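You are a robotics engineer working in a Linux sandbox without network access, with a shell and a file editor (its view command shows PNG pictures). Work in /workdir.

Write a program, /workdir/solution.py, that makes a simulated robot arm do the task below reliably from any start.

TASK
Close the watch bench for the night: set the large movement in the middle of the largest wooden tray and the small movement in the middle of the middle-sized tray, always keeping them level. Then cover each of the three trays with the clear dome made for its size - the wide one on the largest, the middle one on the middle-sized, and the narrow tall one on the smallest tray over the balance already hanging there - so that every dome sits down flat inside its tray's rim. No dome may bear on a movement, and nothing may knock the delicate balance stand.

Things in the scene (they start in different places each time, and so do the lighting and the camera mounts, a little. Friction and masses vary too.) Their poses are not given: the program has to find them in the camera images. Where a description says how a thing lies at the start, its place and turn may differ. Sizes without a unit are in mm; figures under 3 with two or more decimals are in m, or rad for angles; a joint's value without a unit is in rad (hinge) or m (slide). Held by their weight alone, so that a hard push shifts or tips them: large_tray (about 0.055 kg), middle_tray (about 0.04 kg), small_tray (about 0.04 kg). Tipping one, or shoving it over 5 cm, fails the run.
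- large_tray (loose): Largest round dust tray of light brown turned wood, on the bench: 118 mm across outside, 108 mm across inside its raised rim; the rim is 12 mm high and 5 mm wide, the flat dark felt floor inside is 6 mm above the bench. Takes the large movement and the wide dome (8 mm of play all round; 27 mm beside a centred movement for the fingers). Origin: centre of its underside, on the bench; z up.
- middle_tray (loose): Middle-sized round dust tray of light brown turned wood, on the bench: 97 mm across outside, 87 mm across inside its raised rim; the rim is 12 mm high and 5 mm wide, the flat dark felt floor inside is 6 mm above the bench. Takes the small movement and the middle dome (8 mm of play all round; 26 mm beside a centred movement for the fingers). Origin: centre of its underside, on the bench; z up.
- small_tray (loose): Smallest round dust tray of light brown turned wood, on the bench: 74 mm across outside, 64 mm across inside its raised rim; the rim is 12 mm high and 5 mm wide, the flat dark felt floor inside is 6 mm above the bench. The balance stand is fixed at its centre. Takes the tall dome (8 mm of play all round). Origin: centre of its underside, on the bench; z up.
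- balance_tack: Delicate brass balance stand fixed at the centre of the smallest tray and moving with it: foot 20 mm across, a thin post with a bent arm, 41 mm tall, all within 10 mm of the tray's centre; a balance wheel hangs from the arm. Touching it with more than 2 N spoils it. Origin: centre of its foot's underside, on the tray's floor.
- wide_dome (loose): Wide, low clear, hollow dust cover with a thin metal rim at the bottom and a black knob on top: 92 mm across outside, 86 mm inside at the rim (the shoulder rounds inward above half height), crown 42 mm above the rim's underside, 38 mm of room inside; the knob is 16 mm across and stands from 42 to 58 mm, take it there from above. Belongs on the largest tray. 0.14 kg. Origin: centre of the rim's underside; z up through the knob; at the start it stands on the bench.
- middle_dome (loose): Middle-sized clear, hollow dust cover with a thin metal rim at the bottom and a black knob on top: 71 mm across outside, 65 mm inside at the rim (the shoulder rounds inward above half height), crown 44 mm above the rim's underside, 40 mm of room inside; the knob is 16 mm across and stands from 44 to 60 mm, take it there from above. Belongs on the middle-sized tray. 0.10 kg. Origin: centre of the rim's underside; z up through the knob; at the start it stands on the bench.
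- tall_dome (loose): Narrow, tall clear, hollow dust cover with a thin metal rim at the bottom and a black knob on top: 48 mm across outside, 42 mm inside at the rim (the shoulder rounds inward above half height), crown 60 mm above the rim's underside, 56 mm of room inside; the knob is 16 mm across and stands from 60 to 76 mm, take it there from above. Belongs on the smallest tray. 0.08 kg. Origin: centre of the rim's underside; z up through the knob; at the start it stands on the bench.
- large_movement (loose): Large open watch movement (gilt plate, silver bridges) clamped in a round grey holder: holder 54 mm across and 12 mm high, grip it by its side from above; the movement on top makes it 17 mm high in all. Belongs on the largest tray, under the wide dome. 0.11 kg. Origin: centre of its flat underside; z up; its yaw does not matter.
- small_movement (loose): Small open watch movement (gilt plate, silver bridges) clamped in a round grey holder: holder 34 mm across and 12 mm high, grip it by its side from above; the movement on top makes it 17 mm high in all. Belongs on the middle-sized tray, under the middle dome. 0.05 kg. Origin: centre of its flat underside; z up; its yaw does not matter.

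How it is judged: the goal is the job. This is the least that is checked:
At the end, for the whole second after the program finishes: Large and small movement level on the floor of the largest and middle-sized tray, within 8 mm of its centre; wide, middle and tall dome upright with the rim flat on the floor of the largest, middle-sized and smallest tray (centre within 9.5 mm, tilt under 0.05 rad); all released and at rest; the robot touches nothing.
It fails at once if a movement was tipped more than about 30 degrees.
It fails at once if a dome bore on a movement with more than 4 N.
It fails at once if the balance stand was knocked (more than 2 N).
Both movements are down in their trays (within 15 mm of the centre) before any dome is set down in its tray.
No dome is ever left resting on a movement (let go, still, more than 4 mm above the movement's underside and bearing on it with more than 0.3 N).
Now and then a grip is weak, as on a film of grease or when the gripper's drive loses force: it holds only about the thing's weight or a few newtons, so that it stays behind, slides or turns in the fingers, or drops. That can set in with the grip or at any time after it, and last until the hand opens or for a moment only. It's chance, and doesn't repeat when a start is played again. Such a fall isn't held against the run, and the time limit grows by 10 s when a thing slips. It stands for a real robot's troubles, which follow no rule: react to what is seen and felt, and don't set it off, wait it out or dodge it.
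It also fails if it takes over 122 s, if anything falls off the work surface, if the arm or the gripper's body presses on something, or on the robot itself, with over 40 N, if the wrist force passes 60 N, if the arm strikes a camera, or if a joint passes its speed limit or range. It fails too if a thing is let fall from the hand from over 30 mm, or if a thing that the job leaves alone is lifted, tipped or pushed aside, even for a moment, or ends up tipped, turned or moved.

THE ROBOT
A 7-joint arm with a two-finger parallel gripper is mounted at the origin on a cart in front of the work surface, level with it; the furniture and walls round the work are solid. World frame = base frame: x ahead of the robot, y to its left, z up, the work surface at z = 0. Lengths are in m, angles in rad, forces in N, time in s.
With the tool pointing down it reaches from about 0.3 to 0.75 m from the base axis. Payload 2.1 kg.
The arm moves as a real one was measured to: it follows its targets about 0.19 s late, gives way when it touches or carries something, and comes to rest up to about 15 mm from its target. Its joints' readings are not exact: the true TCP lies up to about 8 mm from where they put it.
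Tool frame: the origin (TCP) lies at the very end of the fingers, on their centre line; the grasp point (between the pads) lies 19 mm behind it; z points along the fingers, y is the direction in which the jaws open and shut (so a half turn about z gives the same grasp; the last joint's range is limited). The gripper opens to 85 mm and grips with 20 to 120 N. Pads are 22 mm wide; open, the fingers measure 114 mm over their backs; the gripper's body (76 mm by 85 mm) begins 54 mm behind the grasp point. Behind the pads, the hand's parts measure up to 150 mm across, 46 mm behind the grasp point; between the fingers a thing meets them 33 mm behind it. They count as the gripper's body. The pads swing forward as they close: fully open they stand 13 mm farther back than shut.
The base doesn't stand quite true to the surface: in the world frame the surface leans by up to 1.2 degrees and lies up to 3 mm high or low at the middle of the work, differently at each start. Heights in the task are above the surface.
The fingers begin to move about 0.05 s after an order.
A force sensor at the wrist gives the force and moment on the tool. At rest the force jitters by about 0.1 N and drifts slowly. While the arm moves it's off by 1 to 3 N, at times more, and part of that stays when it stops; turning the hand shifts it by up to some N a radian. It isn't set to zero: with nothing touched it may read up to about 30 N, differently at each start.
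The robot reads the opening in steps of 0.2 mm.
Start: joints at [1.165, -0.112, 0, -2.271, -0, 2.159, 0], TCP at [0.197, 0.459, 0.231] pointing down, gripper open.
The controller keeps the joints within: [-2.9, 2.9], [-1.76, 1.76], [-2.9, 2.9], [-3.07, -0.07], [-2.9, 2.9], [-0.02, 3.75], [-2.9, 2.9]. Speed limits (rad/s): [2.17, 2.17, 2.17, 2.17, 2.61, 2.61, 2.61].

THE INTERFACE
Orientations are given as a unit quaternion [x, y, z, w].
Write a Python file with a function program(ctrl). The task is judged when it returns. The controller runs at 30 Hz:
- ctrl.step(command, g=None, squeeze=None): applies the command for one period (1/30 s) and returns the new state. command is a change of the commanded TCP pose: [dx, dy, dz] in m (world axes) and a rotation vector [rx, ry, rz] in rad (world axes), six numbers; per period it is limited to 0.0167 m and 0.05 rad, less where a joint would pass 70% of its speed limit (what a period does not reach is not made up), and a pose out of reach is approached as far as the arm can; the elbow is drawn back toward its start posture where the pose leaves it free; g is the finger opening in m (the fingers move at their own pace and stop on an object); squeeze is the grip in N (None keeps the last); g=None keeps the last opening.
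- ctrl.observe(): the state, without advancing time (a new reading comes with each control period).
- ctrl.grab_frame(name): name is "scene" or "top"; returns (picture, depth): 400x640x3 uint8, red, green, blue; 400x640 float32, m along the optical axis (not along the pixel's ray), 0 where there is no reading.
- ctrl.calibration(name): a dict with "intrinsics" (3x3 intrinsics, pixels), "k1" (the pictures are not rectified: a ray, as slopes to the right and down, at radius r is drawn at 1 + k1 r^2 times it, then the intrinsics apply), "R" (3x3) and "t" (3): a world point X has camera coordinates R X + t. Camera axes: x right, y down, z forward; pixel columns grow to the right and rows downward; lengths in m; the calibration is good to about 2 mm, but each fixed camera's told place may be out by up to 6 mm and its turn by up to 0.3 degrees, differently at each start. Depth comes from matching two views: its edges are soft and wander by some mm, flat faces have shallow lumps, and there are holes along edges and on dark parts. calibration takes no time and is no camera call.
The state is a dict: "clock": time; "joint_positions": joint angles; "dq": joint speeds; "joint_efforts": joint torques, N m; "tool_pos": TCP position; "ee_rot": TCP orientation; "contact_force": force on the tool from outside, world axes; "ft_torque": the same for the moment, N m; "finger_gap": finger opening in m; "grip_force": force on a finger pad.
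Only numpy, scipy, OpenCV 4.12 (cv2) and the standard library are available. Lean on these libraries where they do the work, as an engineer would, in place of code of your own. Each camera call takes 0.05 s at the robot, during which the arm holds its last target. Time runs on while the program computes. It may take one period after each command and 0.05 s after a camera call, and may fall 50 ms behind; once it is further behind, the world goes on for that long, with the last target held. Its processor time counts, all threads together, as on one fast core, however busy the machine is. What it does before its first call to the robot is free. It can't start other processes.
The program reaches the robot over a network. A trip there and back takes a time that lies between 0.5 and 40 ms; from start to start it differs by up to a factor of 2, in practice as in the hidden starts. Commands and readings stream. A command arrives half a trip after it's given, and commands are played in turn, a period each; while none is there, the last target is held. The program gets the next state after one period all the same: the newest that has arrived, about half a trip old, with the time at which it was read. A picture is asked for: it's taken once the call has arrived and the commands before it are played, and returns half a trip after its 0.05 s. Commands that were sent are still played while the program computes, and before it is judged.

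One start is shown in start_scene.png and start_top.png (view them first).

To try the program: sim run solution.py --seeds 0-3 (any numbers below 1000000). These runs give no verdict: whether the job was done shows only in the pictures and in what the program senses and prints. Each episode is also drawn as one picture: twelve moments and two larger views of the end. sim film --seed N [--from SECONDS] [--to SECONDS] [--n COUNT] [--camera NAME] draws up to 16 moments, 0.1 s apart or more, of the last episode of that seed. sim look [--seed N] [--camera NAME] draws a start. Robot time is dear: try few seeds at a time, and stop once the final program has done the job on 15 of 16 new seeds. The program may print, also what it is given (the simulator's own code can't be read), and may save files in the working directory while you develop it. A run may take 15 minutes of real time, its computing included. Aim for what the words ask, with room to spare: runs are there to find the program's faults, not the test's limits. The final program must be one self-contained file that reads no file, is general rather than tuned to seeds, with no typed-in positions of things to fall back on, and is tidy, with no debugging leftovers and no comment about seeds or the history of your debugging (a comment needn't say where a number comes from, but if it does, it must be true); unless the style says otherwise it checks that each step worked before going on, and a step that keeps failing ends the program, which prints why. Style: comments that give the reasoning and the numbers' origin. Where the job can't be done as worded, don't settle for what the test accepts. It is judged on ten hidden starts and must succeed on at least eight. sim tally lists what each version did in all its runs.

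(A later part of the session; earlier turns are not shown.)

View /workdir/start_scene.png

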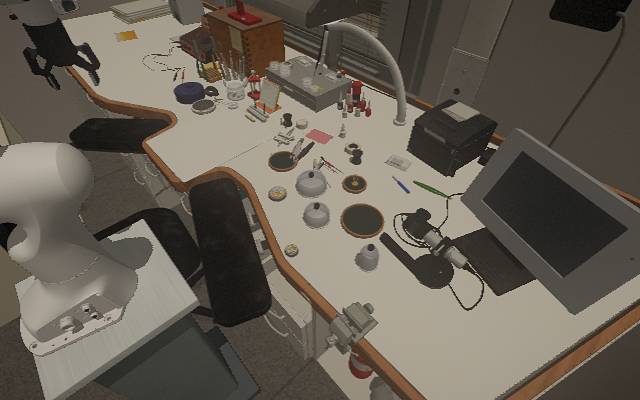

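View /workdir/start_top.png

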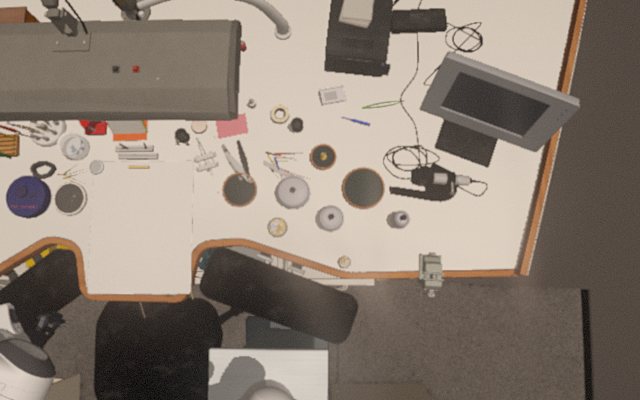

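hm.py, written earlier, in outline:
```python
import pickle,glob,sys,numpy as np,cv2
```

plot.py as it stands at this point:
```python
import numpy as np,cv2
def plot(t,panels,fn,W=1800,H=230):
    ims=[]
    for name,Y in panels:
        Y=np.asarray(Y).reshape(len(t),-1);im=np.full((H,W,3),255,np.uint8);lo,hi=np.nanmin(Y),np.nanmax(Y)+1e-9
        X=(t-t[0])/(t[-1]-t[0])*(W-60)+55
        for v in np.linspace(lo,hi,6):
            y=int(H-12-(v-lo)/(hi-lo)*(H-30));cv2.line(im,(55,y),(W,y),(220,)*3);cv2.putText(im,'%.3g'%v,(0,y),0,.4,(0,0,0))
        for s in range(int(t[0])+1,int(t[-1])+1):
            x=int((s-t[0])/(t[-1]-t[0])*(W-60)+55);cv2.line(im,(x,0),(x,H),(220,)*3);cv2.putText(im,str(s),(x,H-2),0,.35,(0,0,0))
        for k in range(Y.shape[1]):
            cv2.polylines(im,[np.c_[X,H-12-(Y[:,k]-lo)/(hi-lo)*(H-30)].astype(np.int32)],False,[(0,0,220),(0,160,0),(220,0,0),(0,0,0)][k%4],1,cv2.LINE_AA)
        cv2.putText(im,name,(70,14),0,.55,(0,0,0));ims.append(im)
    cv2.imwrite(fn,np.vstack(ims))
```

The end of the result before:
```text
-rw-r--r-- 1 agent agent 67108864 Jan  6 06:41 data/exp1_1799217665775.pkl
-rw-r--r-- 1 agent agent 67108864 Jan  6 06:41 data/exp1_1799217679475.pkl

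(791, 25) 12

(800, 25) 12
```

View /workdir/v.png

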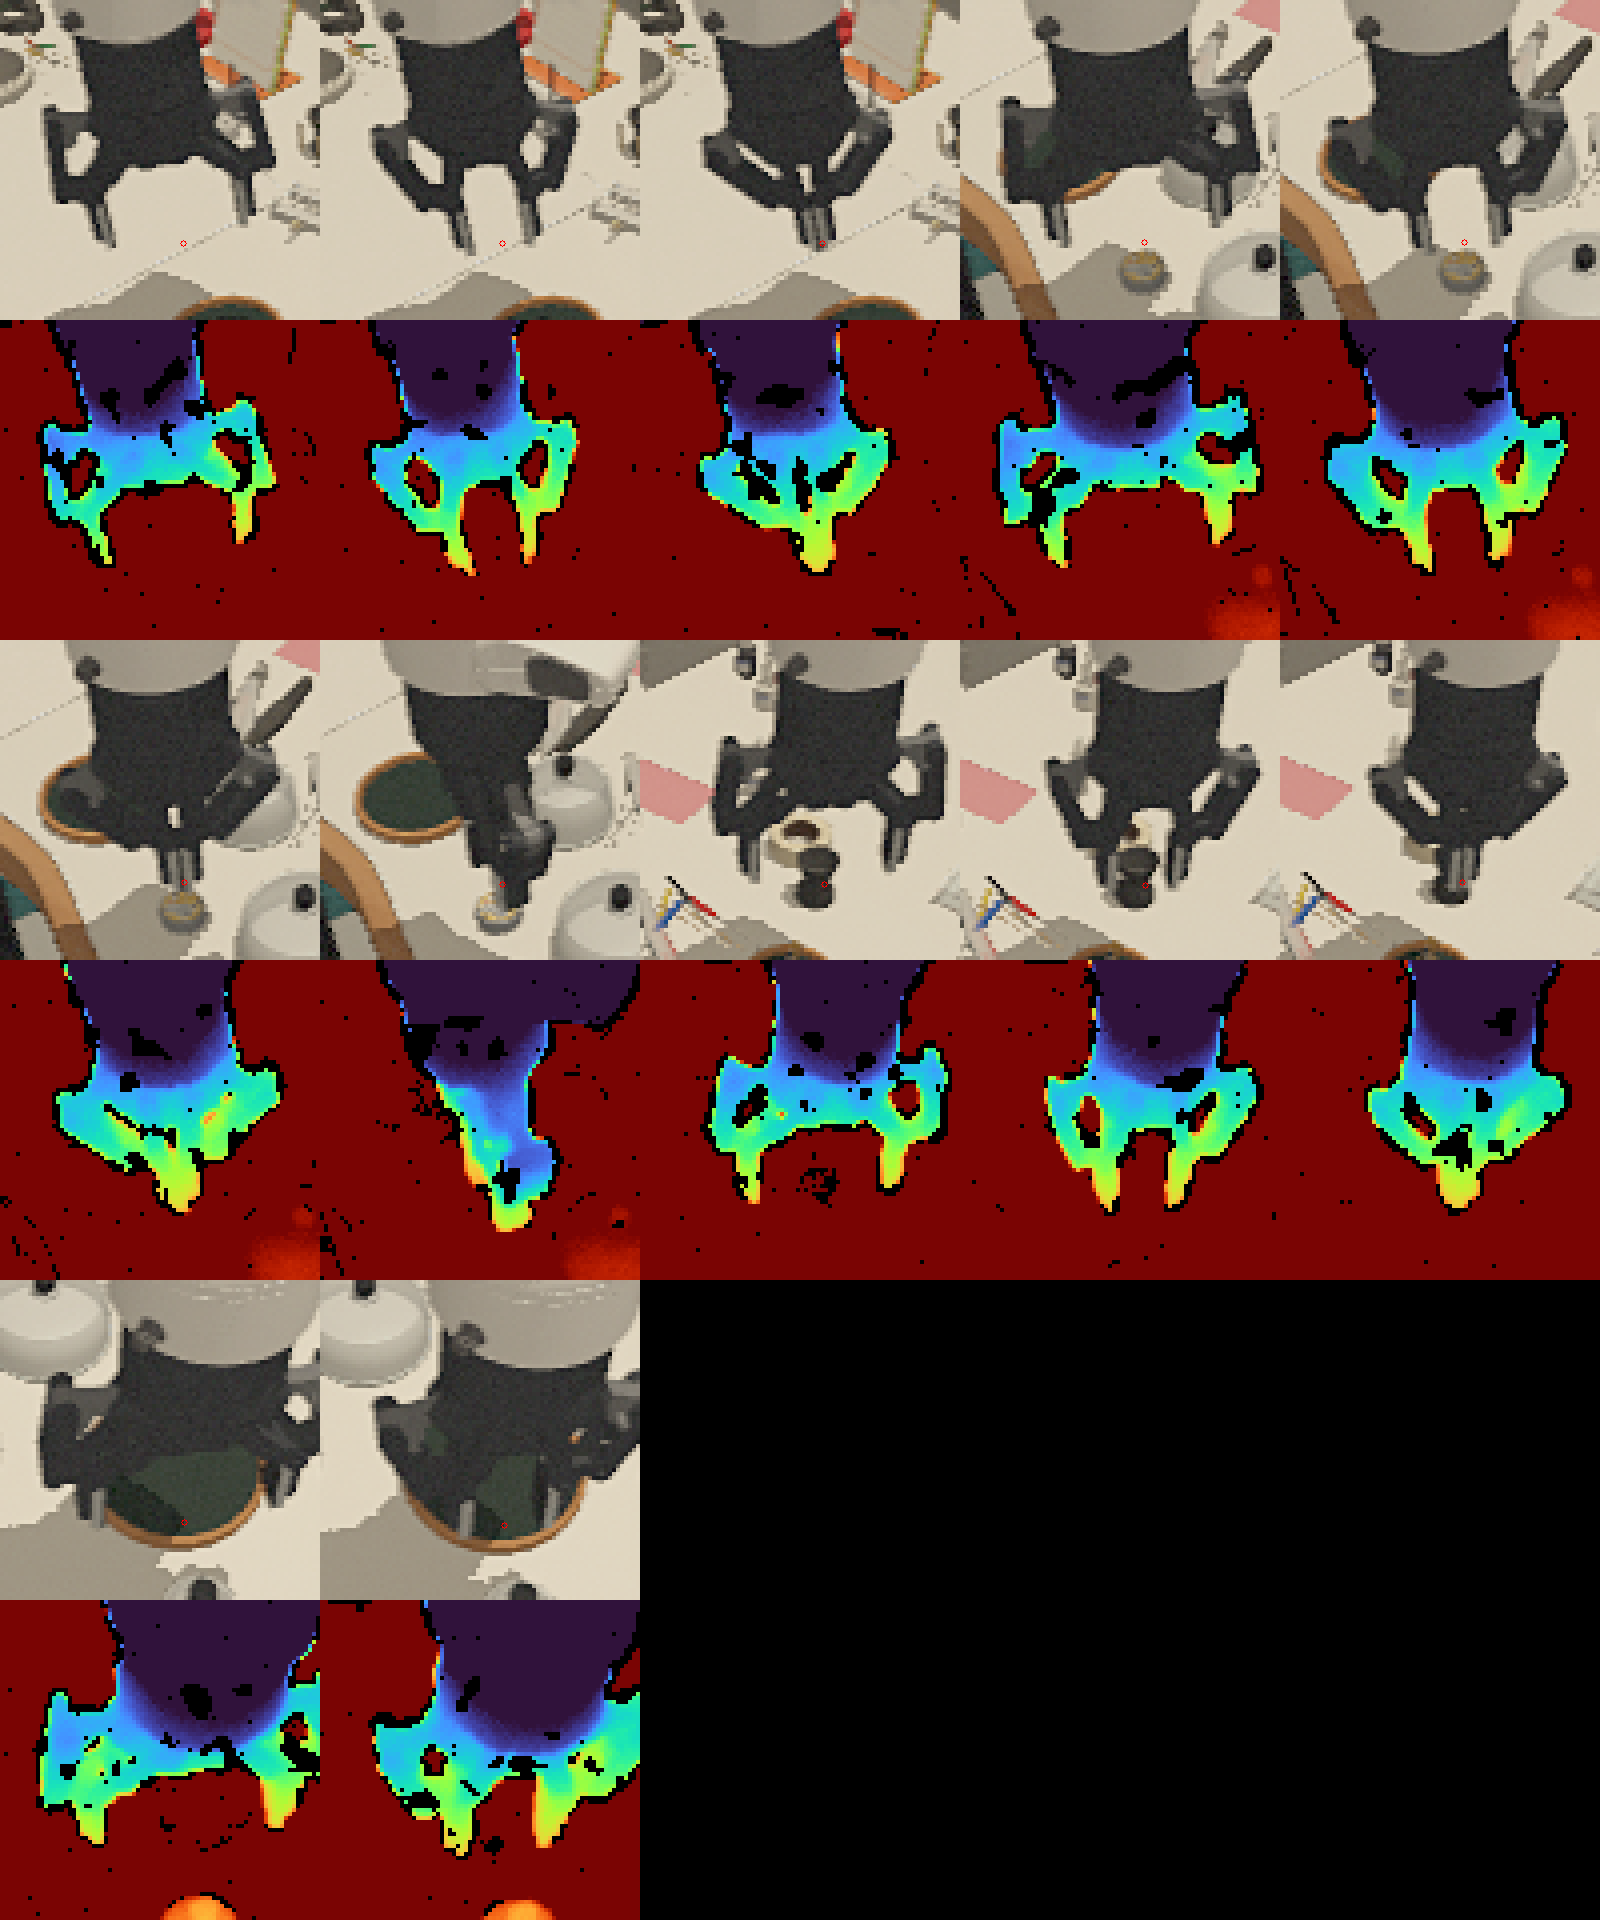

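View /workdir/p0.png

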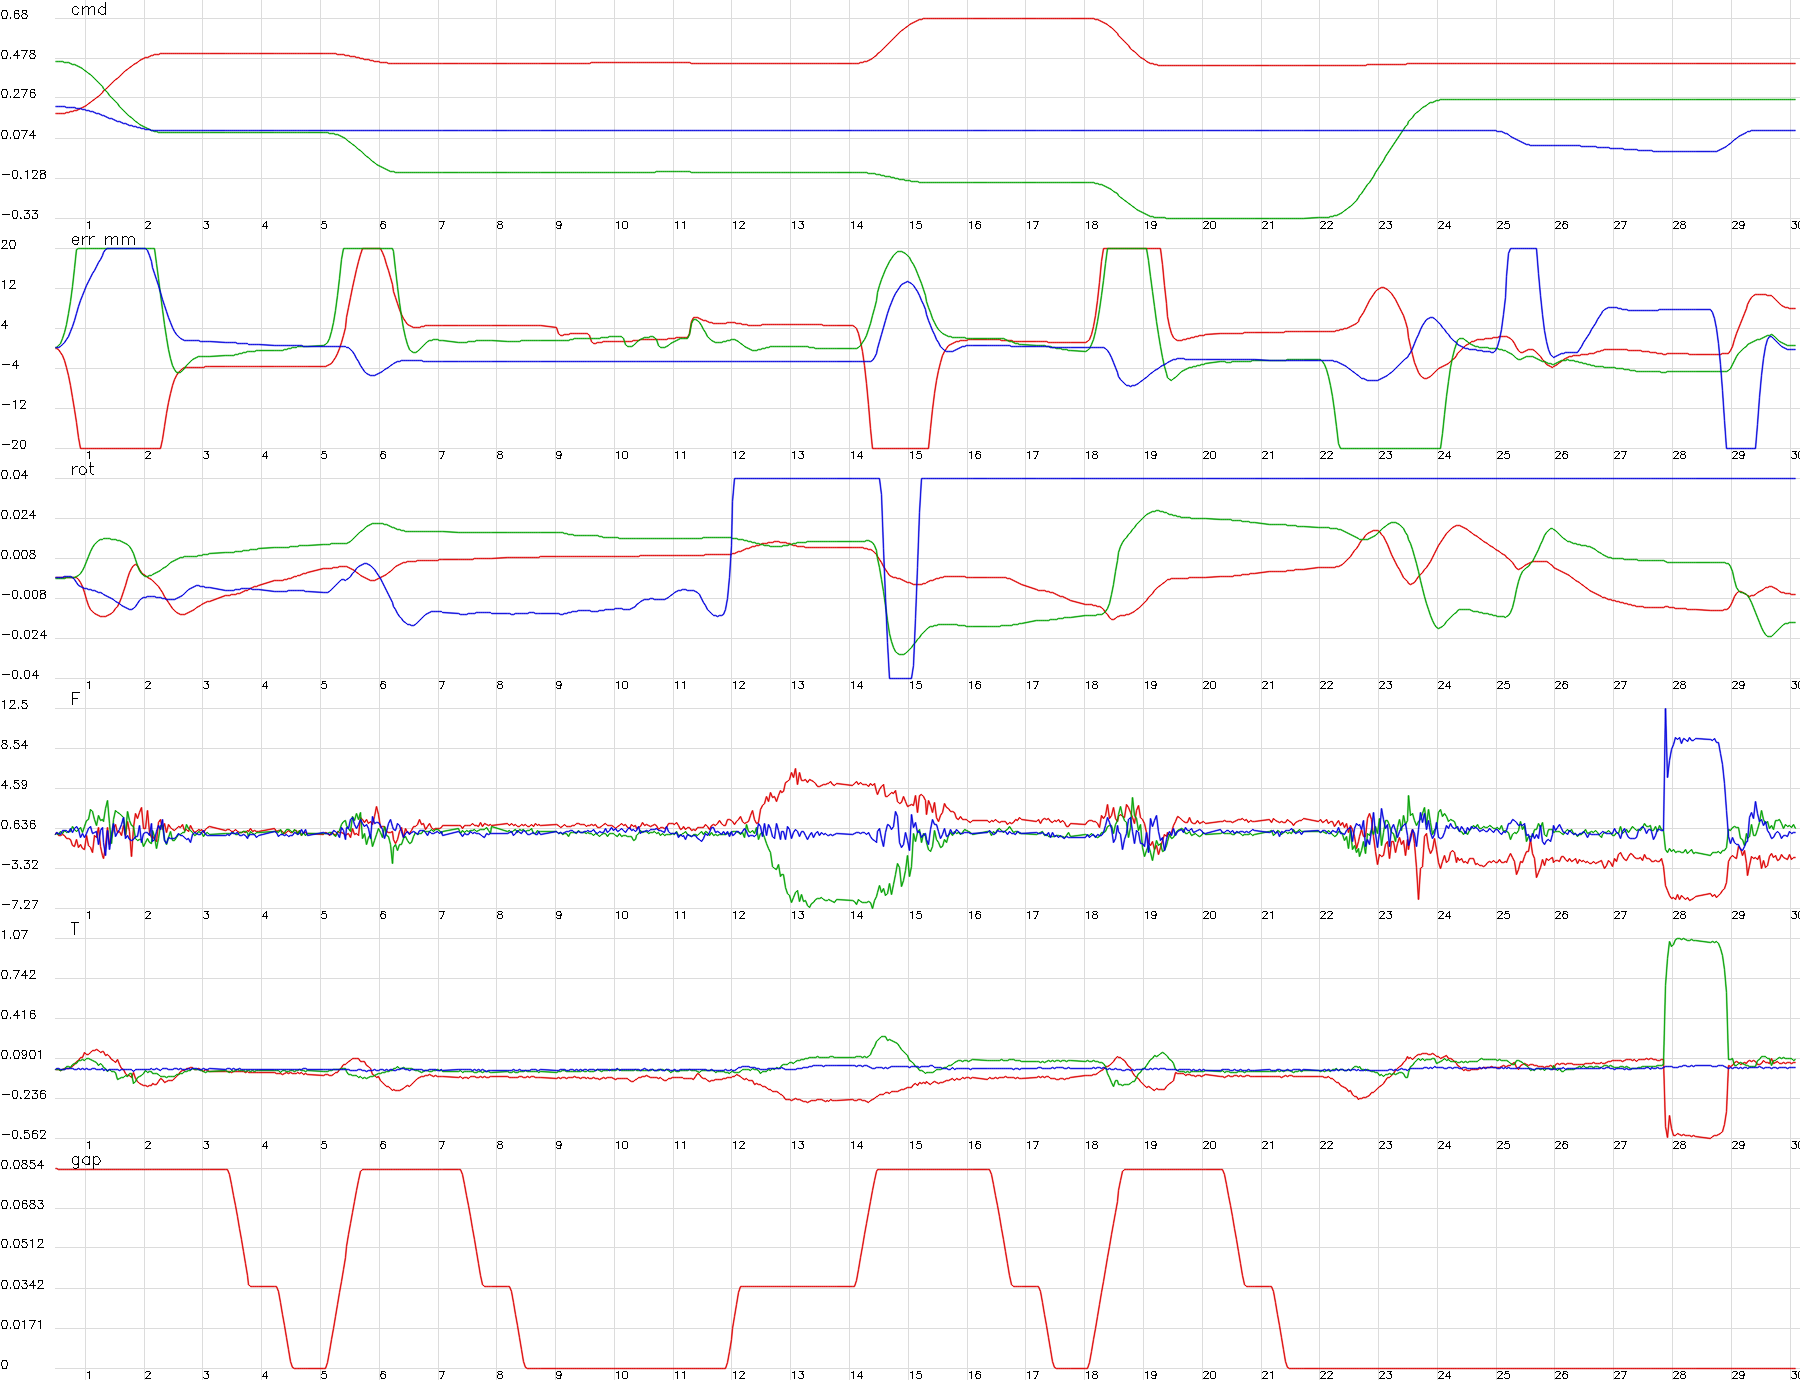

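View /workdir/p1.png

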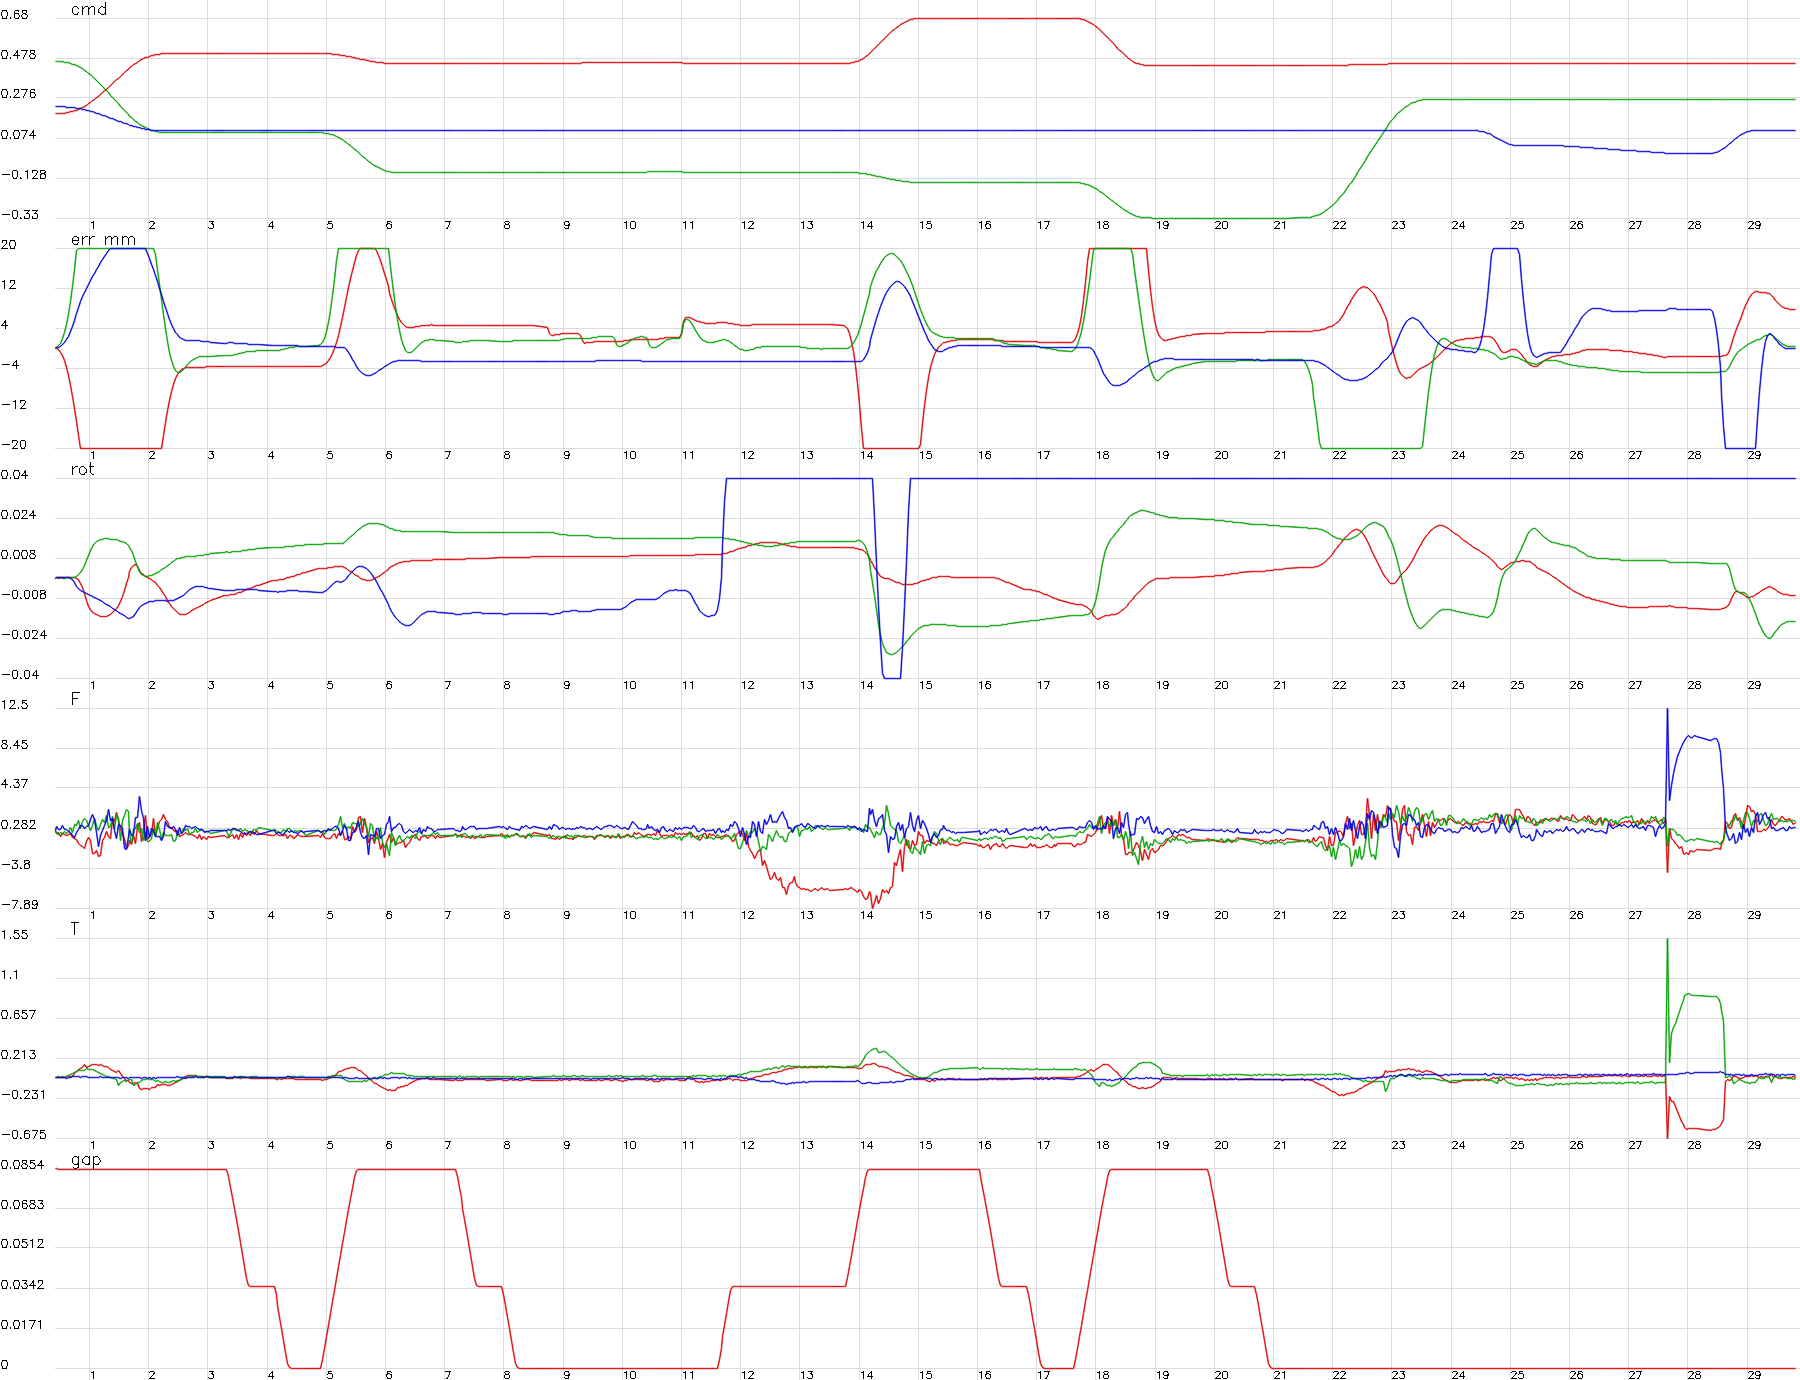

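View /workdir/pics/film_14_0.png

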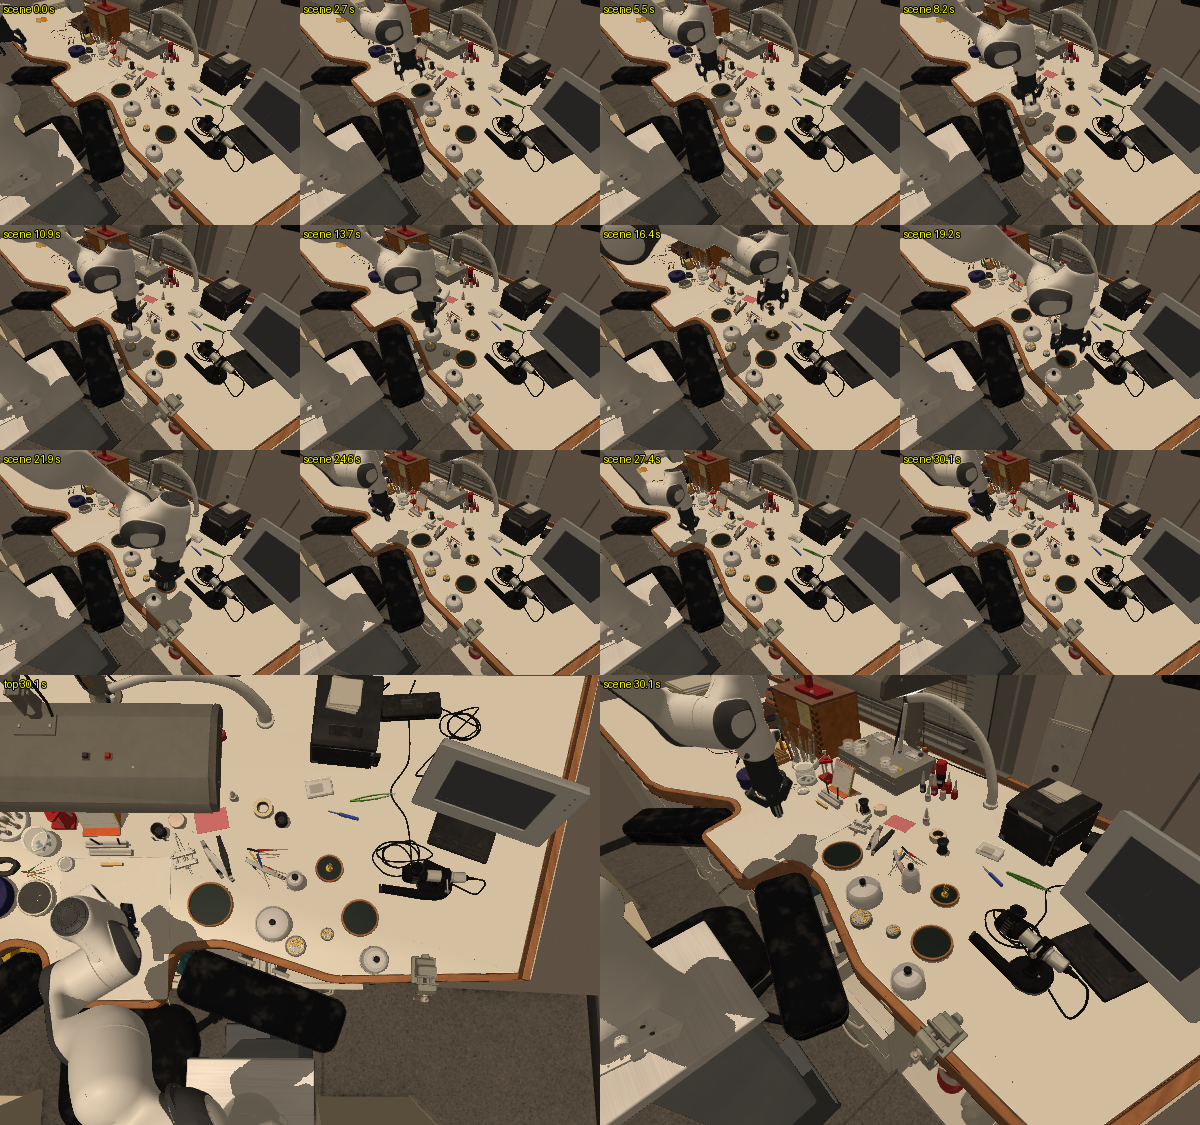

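```bash
cd /workdir; rm data/exp1_*; cat > a2.py <<'E'
import pickle,glob,numpy as np,cv2
from hm import cloud
from scipy.spatial.transform import Rotation as Ro
from scipy.optimize import least_squares
np.set_printoptions(precision=1,suppress=True,linewidth=200)
rows=[]
for f in sorted(glob.glob('data/e1_*')):
    d=pickle.load(open(f,'rb'));c=d['cal']['scene'];ims=[]
    L=d['log'];print('touch',L[np.argmax(L[:,12])+8,4:7]*1000)
    for k,(s,fr,_) in enumerate(d['shots']):
        P=np.vstack([cloud(c,x[1])[x[1]>0] for x in fr]);Q=(P-s['tool_pos'])@Ro.from_quat(s['ee_rot']).as_matrix()*1000
        Q=Q[(abs(Q[:,0])<80)&(abs(Q[:,1])<90)&(Q[:,2]>-260)&(Q[:,2]<20)]
        o=[]
        for z0,z1 in((-150,-125),(-175,-150),(-225,-205)):
            q=Q[(Q[:,2]>z0)&(Q[:,2]<z1)&(np.hypot(Q[:,0],Q[:,1])<60)]
            r=least_squares(lambda p:np.hypot(q[:,0]-p[0],q[:,1]-p[1])-p[2],[0,0,38],loss='cauchy',f_scale=1.5);o+=list(r.x)+[np.median(abs(r.fun))]
        print(k,np.array(o))
        if k in(1,4,7,11):
            im=np.full((600,420,3),255,np.uint8)
            for z in range(-260,20,20):cv2.line(im,(0,540+2*z),(420,540+2*z),(220,)*3);cv2.putText(im,str(z),(0,540+2*z),0,.35,(0,0,0))
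            col=cv2.applyColorMap(np.clip((Q[:,0]+55)*3.5,0,255).astype(np.uint8),cv2.COLORMAP_TURBO)[:,0]
            for q,cc in zip(Q,col):
                cv2.circle(im,(int(150+2*q[1]),int(540+2*q[2])),1,cc.tolist(),-1)
                if abs(q[1])<14 or q[2]>-40:cv2.circle(im,(int(390+2*q[0]),int(540+2*q[2])),1,(0,0,0),-1)
            ims.append(im)
    rows.append(np.hstack(ims))
cv2.imwrite('v.png',np.vstack(rows))
E
python3 a2.py
```

View /workdir/v.png

```text
touch [448.8 265.2  11.2]
0 [-4.4 -2.5 35.5  1.1 -3.6 -1.2 36.8  0.8  1.  -0.4 47.2  1.1]
1 [-2.9 -2.7 36.7  1.2 -2.4 -0.7 37.7  0.8  1.2 -0.8 47.1  1. ]
2 [-2.8 -2.6 36.6  1.2 -1.9 -1.3 38.1  0.8  0.7 -0.6 47.   1. ]
3 [-2.1 -2.6 37.3  0.8 -1.2 -2.8 39.   0.6 -0.7 -0.1 46.   0.8]
4 [-2.2 -2.6 37.1  0.7 -1.5 -2.5 38.6  0.6  0.1 -0.3 46.6  0.8]
5 [-2.6 -2.3 36.9  0.8 -2.2 -2.4 37.9  0.6 -0.1 -0.5 46.3  0.9]
6 [-3.3  2.5 36.5  0.7 -2.7  1.3 38.1  0.6  3.4  1.8 48.3  1.7]
7 [-1.7 -2.3 37.3  0.8 -2.3 -2.  36.9  1.  -1.5 -1.7 45.2  0.8]
8 [-0.9 -2.1 37.9  1.   0.1 -1.4 39.   1.  -0.8 -2.  45.8  0.8]
9 [-2.8 -3.1 36.2  0.9 -4.3 -2.6 35.5  0.9 -1.6 -1.3 45.3  0.8]
10 [-1.4 -2.1 36.3  0.5 -0.8 -1.3 37.6  0.4 -0.6 -0.9 44.9  0.5]
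11 [-1.5 -2.3 36.4  0.5 -0.6 -1.1 37.8  0.5 -0.6 -0.6 45.1  0.5]
touch [448.4 265.2   5. ]
0 [ 0.5 -0.5 36.3  0.8  2.1 -0.6 37.8  1.   1.8  1.  44.8  1. ]
1 [-0.7 -1.3 35.2  0.8  1.1 -0.5 37.1  0.9  3.   0.9 45.6  1. ]
2 [ 0.6 -0.4 36.9  0.8  1.   0.1 37.2  0.9  2.2  0.9 45.2  1. ]
3 [ 0.9  1.3 36.5  0.5  4.6  0.7 39.4  0.7  3.3  1.  46.1  0.8]
4 [ 2.3  0.7 37.8  0.6  4.4  0.3 39.3  0.6  3.4  1.2 46.2  0.8]
5 [ 1.1  0.8 36.6  0.5  3.5  0.6 38.7  0.7  3.2  1.1 45.9  0.8]
6 [ 0.8 -0.6 36.4  0.6  3.2 -7.6 42.7  0.8  4.6 -3.3 48.2  1.7]
7 [ 5.4 -0.7 38.8  0.7  4.5 -1.1 38.2  0.7  2.5  0.5 44.7  0.8]
8 [ 3.5 -1.5 37.4  0.8  3.1 -1.2 37.3  0.8  4.5  0.1 45.9  0.8]
9 [ 3.5 -1.4 37.5  0.7  3.8 -1.1 37.9  0.9  3.3  0.7 45.   0.7]
10 [ 3.7  0.7 37.4  0.4  5.6  1.2 39.5  0.6  4.8  1.9 46.3  0.5]
11 [ 3.3  0.9 37.3  0.5  5.2  1.2 39.4  0.5  4.3  2.  46.   0.5]
```

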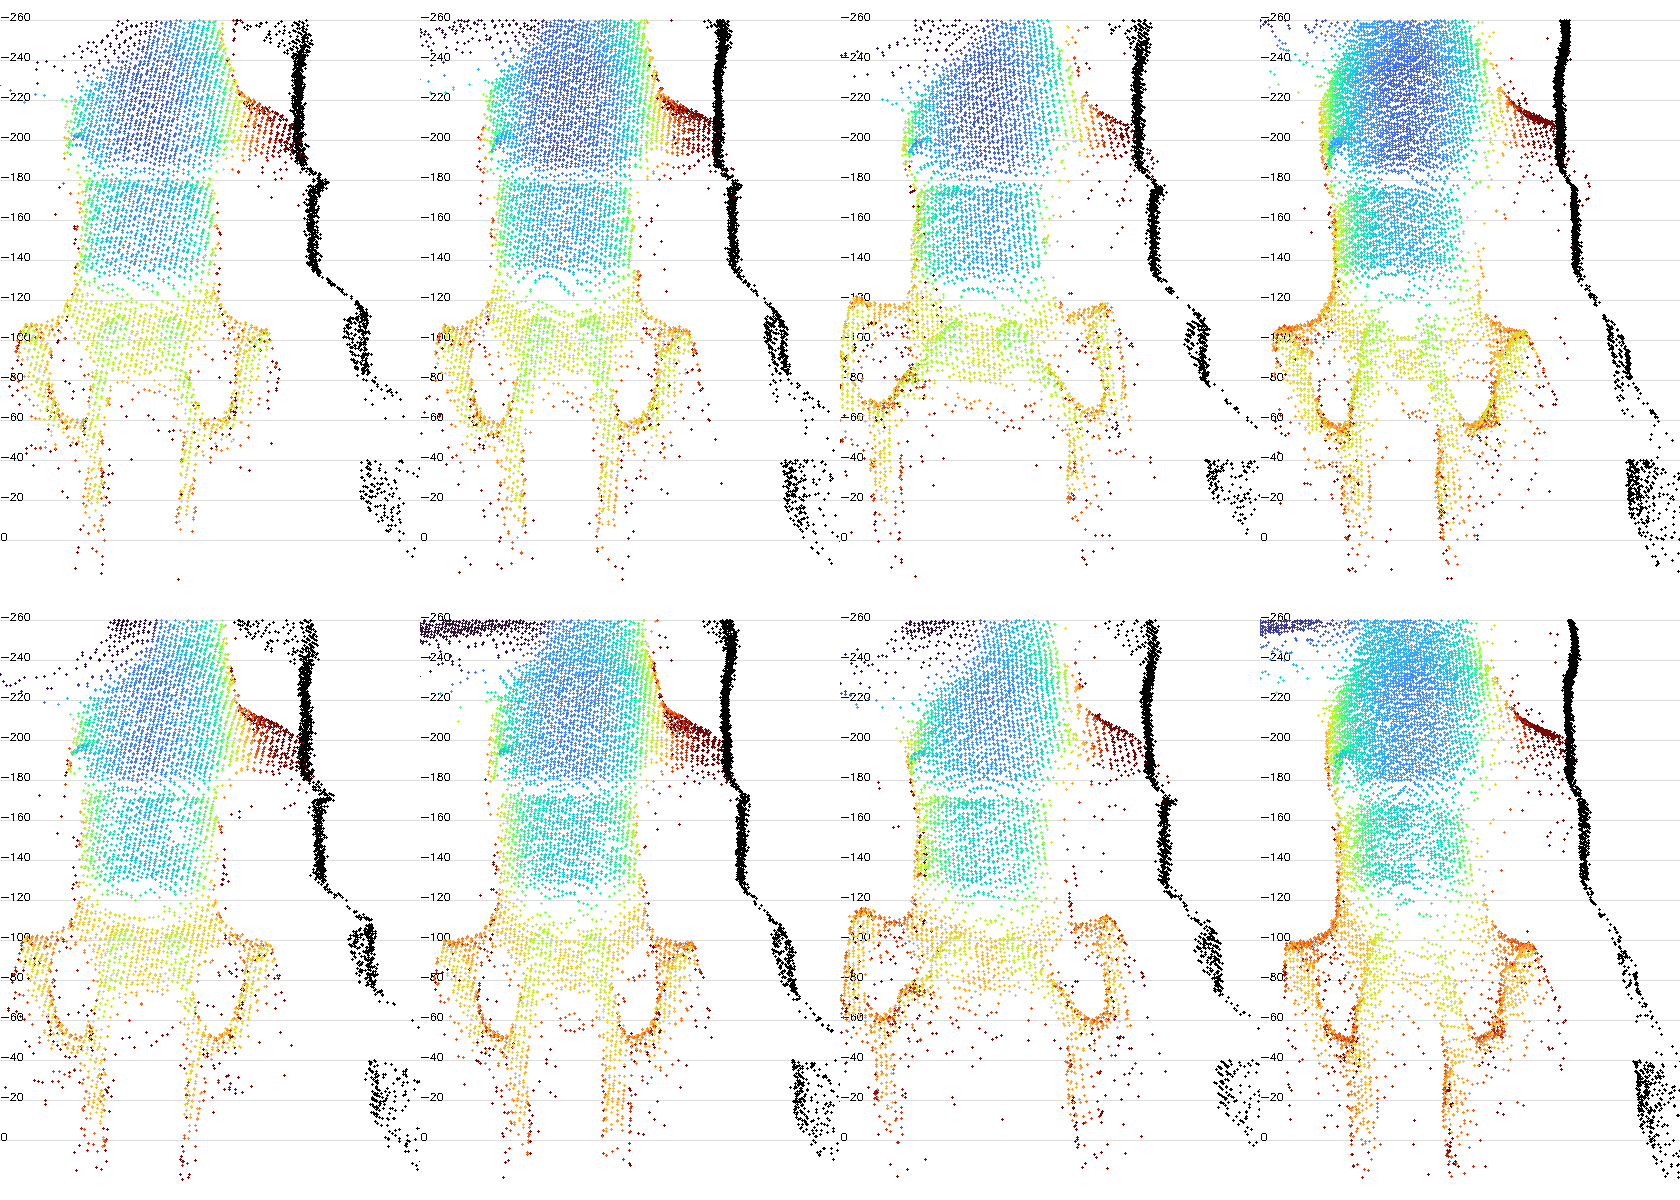

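```bash
cd /workdir; cat > a3.py <<'E'
import pickle,glob,numpy as np
from scipy.spatial.transform import Rotation as Ro
from plot import plot
np.set_printoptions(precision=4,suppress=True,linewidth=200)
DH=[(0,.333,0),(0,0,-1),(0,.316,1),(.0825,0,1),(-.0825,.384,-1),(0,0,1),(.088,0,1)]
def jac(q,tcp):
    R=np.eye(3);p=np.zeros(3);Z=[];O=[]
    for (a,d,k),t in zip(DH,q):
        p=p+a*R[:,0];R=R@Ro.from_euler('XZ',[k*np.pi/2,t]).as_matrix();p=p+d*R[:,2];Z.append(R[:,2]);O.append(p)
    Z=np.array(Z);return np.vstack([np.cross(Z,tcp-np.array(O)).T,Z.T]),R.T@(tcp-p)
if __name__=='__main__':
  L=pickle.load(open('data/e1_0.pkl','rb'))['log'];t=L[:,0];q=L[:,18:25]
  J=np.array([jac(q[i],L[i,4:7])[0] for i in range(len(L))]);print(jac(q[0],L[0,4:7])[1],jac(q[400],L[400,4:7])[1])
  E=np.c_[L[:,4:7]-L[:,1:4],L[:,7:10]];dq=np.gradient(q,t,axis=0);ddq=np.gradient(dq,t,axis=0)
  ok=(abs(L[:,12]-L[0,12])<4)
  W=np.array([1,1,1,.2,.2,0.0])
  for x0 in(.0005,.002,.005):
    S=np.zeros_like(q);s=np.zeros(7)
    for i in range(1,len(q)): s=np.clip(s+(q[i]-q[i-1])/x0,-1,1);S[i]=s
    F=[S,dq,ddq,np.ones_like(q)]
    A=np.concatenate([-J[:,:,:6]*f[:,None,:6] for f in F],2)*W[None,:,None];b=E*W
    k=ok&(np.abs(dq).max(1)<.5)
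    w=np.linalg.lstsq(A[k].reshape(-1,A.shape[2]),b[k].ravel(),rcond=None)[0]
    r=b-A@w;print(x0,r[k].std(0)*1000);print(w.reshape(-1,6))
  plot(t,[('res',np.clip(r[:,:3]*1000,-6,6)),('rot',r[:,3:5]*5),('q1 3 5',q[:,[0,2,4]]),('dq1 3 5',np.clip(dq[:,[0,2,4]],-.05,.05)),('dq 2 4 6',np.clip(dq[:,[1,3,5]],-.05,.05))],'p0.png')
E
python3 a3.py
cat > a4.py <<'E'
import pickle,glob,numpy as np,cv2
fs=sorted(glob.glob('data/cap_*.pkl'));ims=[]
for i,(y,x) in zip((0,2,6,11),((215,270),(210,290),(205,280),(215,275))):
    d=pickle.load(open(fs[i],'rb'));im=np.mean([f[0] for f in d['top'][:3]],0).astype(np.uint8)[y-30:y+70,x-10:x+130,::-1]
    ims.append(cv2.resize(im,None,fx=6,fy=6,interpolation=cv2.INTER_CUBIC))
cv2.imwrite('v.png',np.vstack([np.hstack(ims[:2]),np.hstack(ims[2:])]))
E
python3 a4.py
```

View /workdir/p0.png

View /workdir/v.png

```text
[ 0.     -0.      0.2804] [ 0.     -0.      0.2804]
0.0005 [3.5361 2.1832 2.749  1.4317 2.0261 0.    ]
[[ 0.0038  0.0085  0.002   0.0067  0.0088  0.0087]
 [ 0.1798  0.2342  0.161   0.2483  0.2288  0.2877]
 [ 0.0221  0.0257  0.0179  0.0222  0.0049  0.0206]
 [-0.0204 -0.0121  0.0205 -0.0156 -0.0048  0.0062]]
0.002 [3.5545 2.2146 2.8879 1.4097 2.0308 0.    ]
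[[ 0.0028  0.0082  0.0011  0.0066  0.0085  0.009 ]
 [ 0.1845  0.237   0.1643  0.2482  0.2362  0.2842]
 [ 0.022   0.0265  0.0181  0.0227  0.0064  0.0225]
 [-0.021  -0.0122  0.0211 -0.0158 -0.005   0.0061]]
0.005 [3.5851 2.2216 2.9804 1.3778 2.0305 0.    ]
[[ 0.0019  0.0078  0.0003  0.0065  0.0082  0.0096]
 [ 0.1888  0.2401  0.1674  0.2488  0.2457  0.2851]
 [ 0.0219  0.0274  0.0182  0.0233  0.0085  0.0242]
 [-0.0216 -0.0123  0.0216 -0.0159 -0.0052  0.0058]]
```

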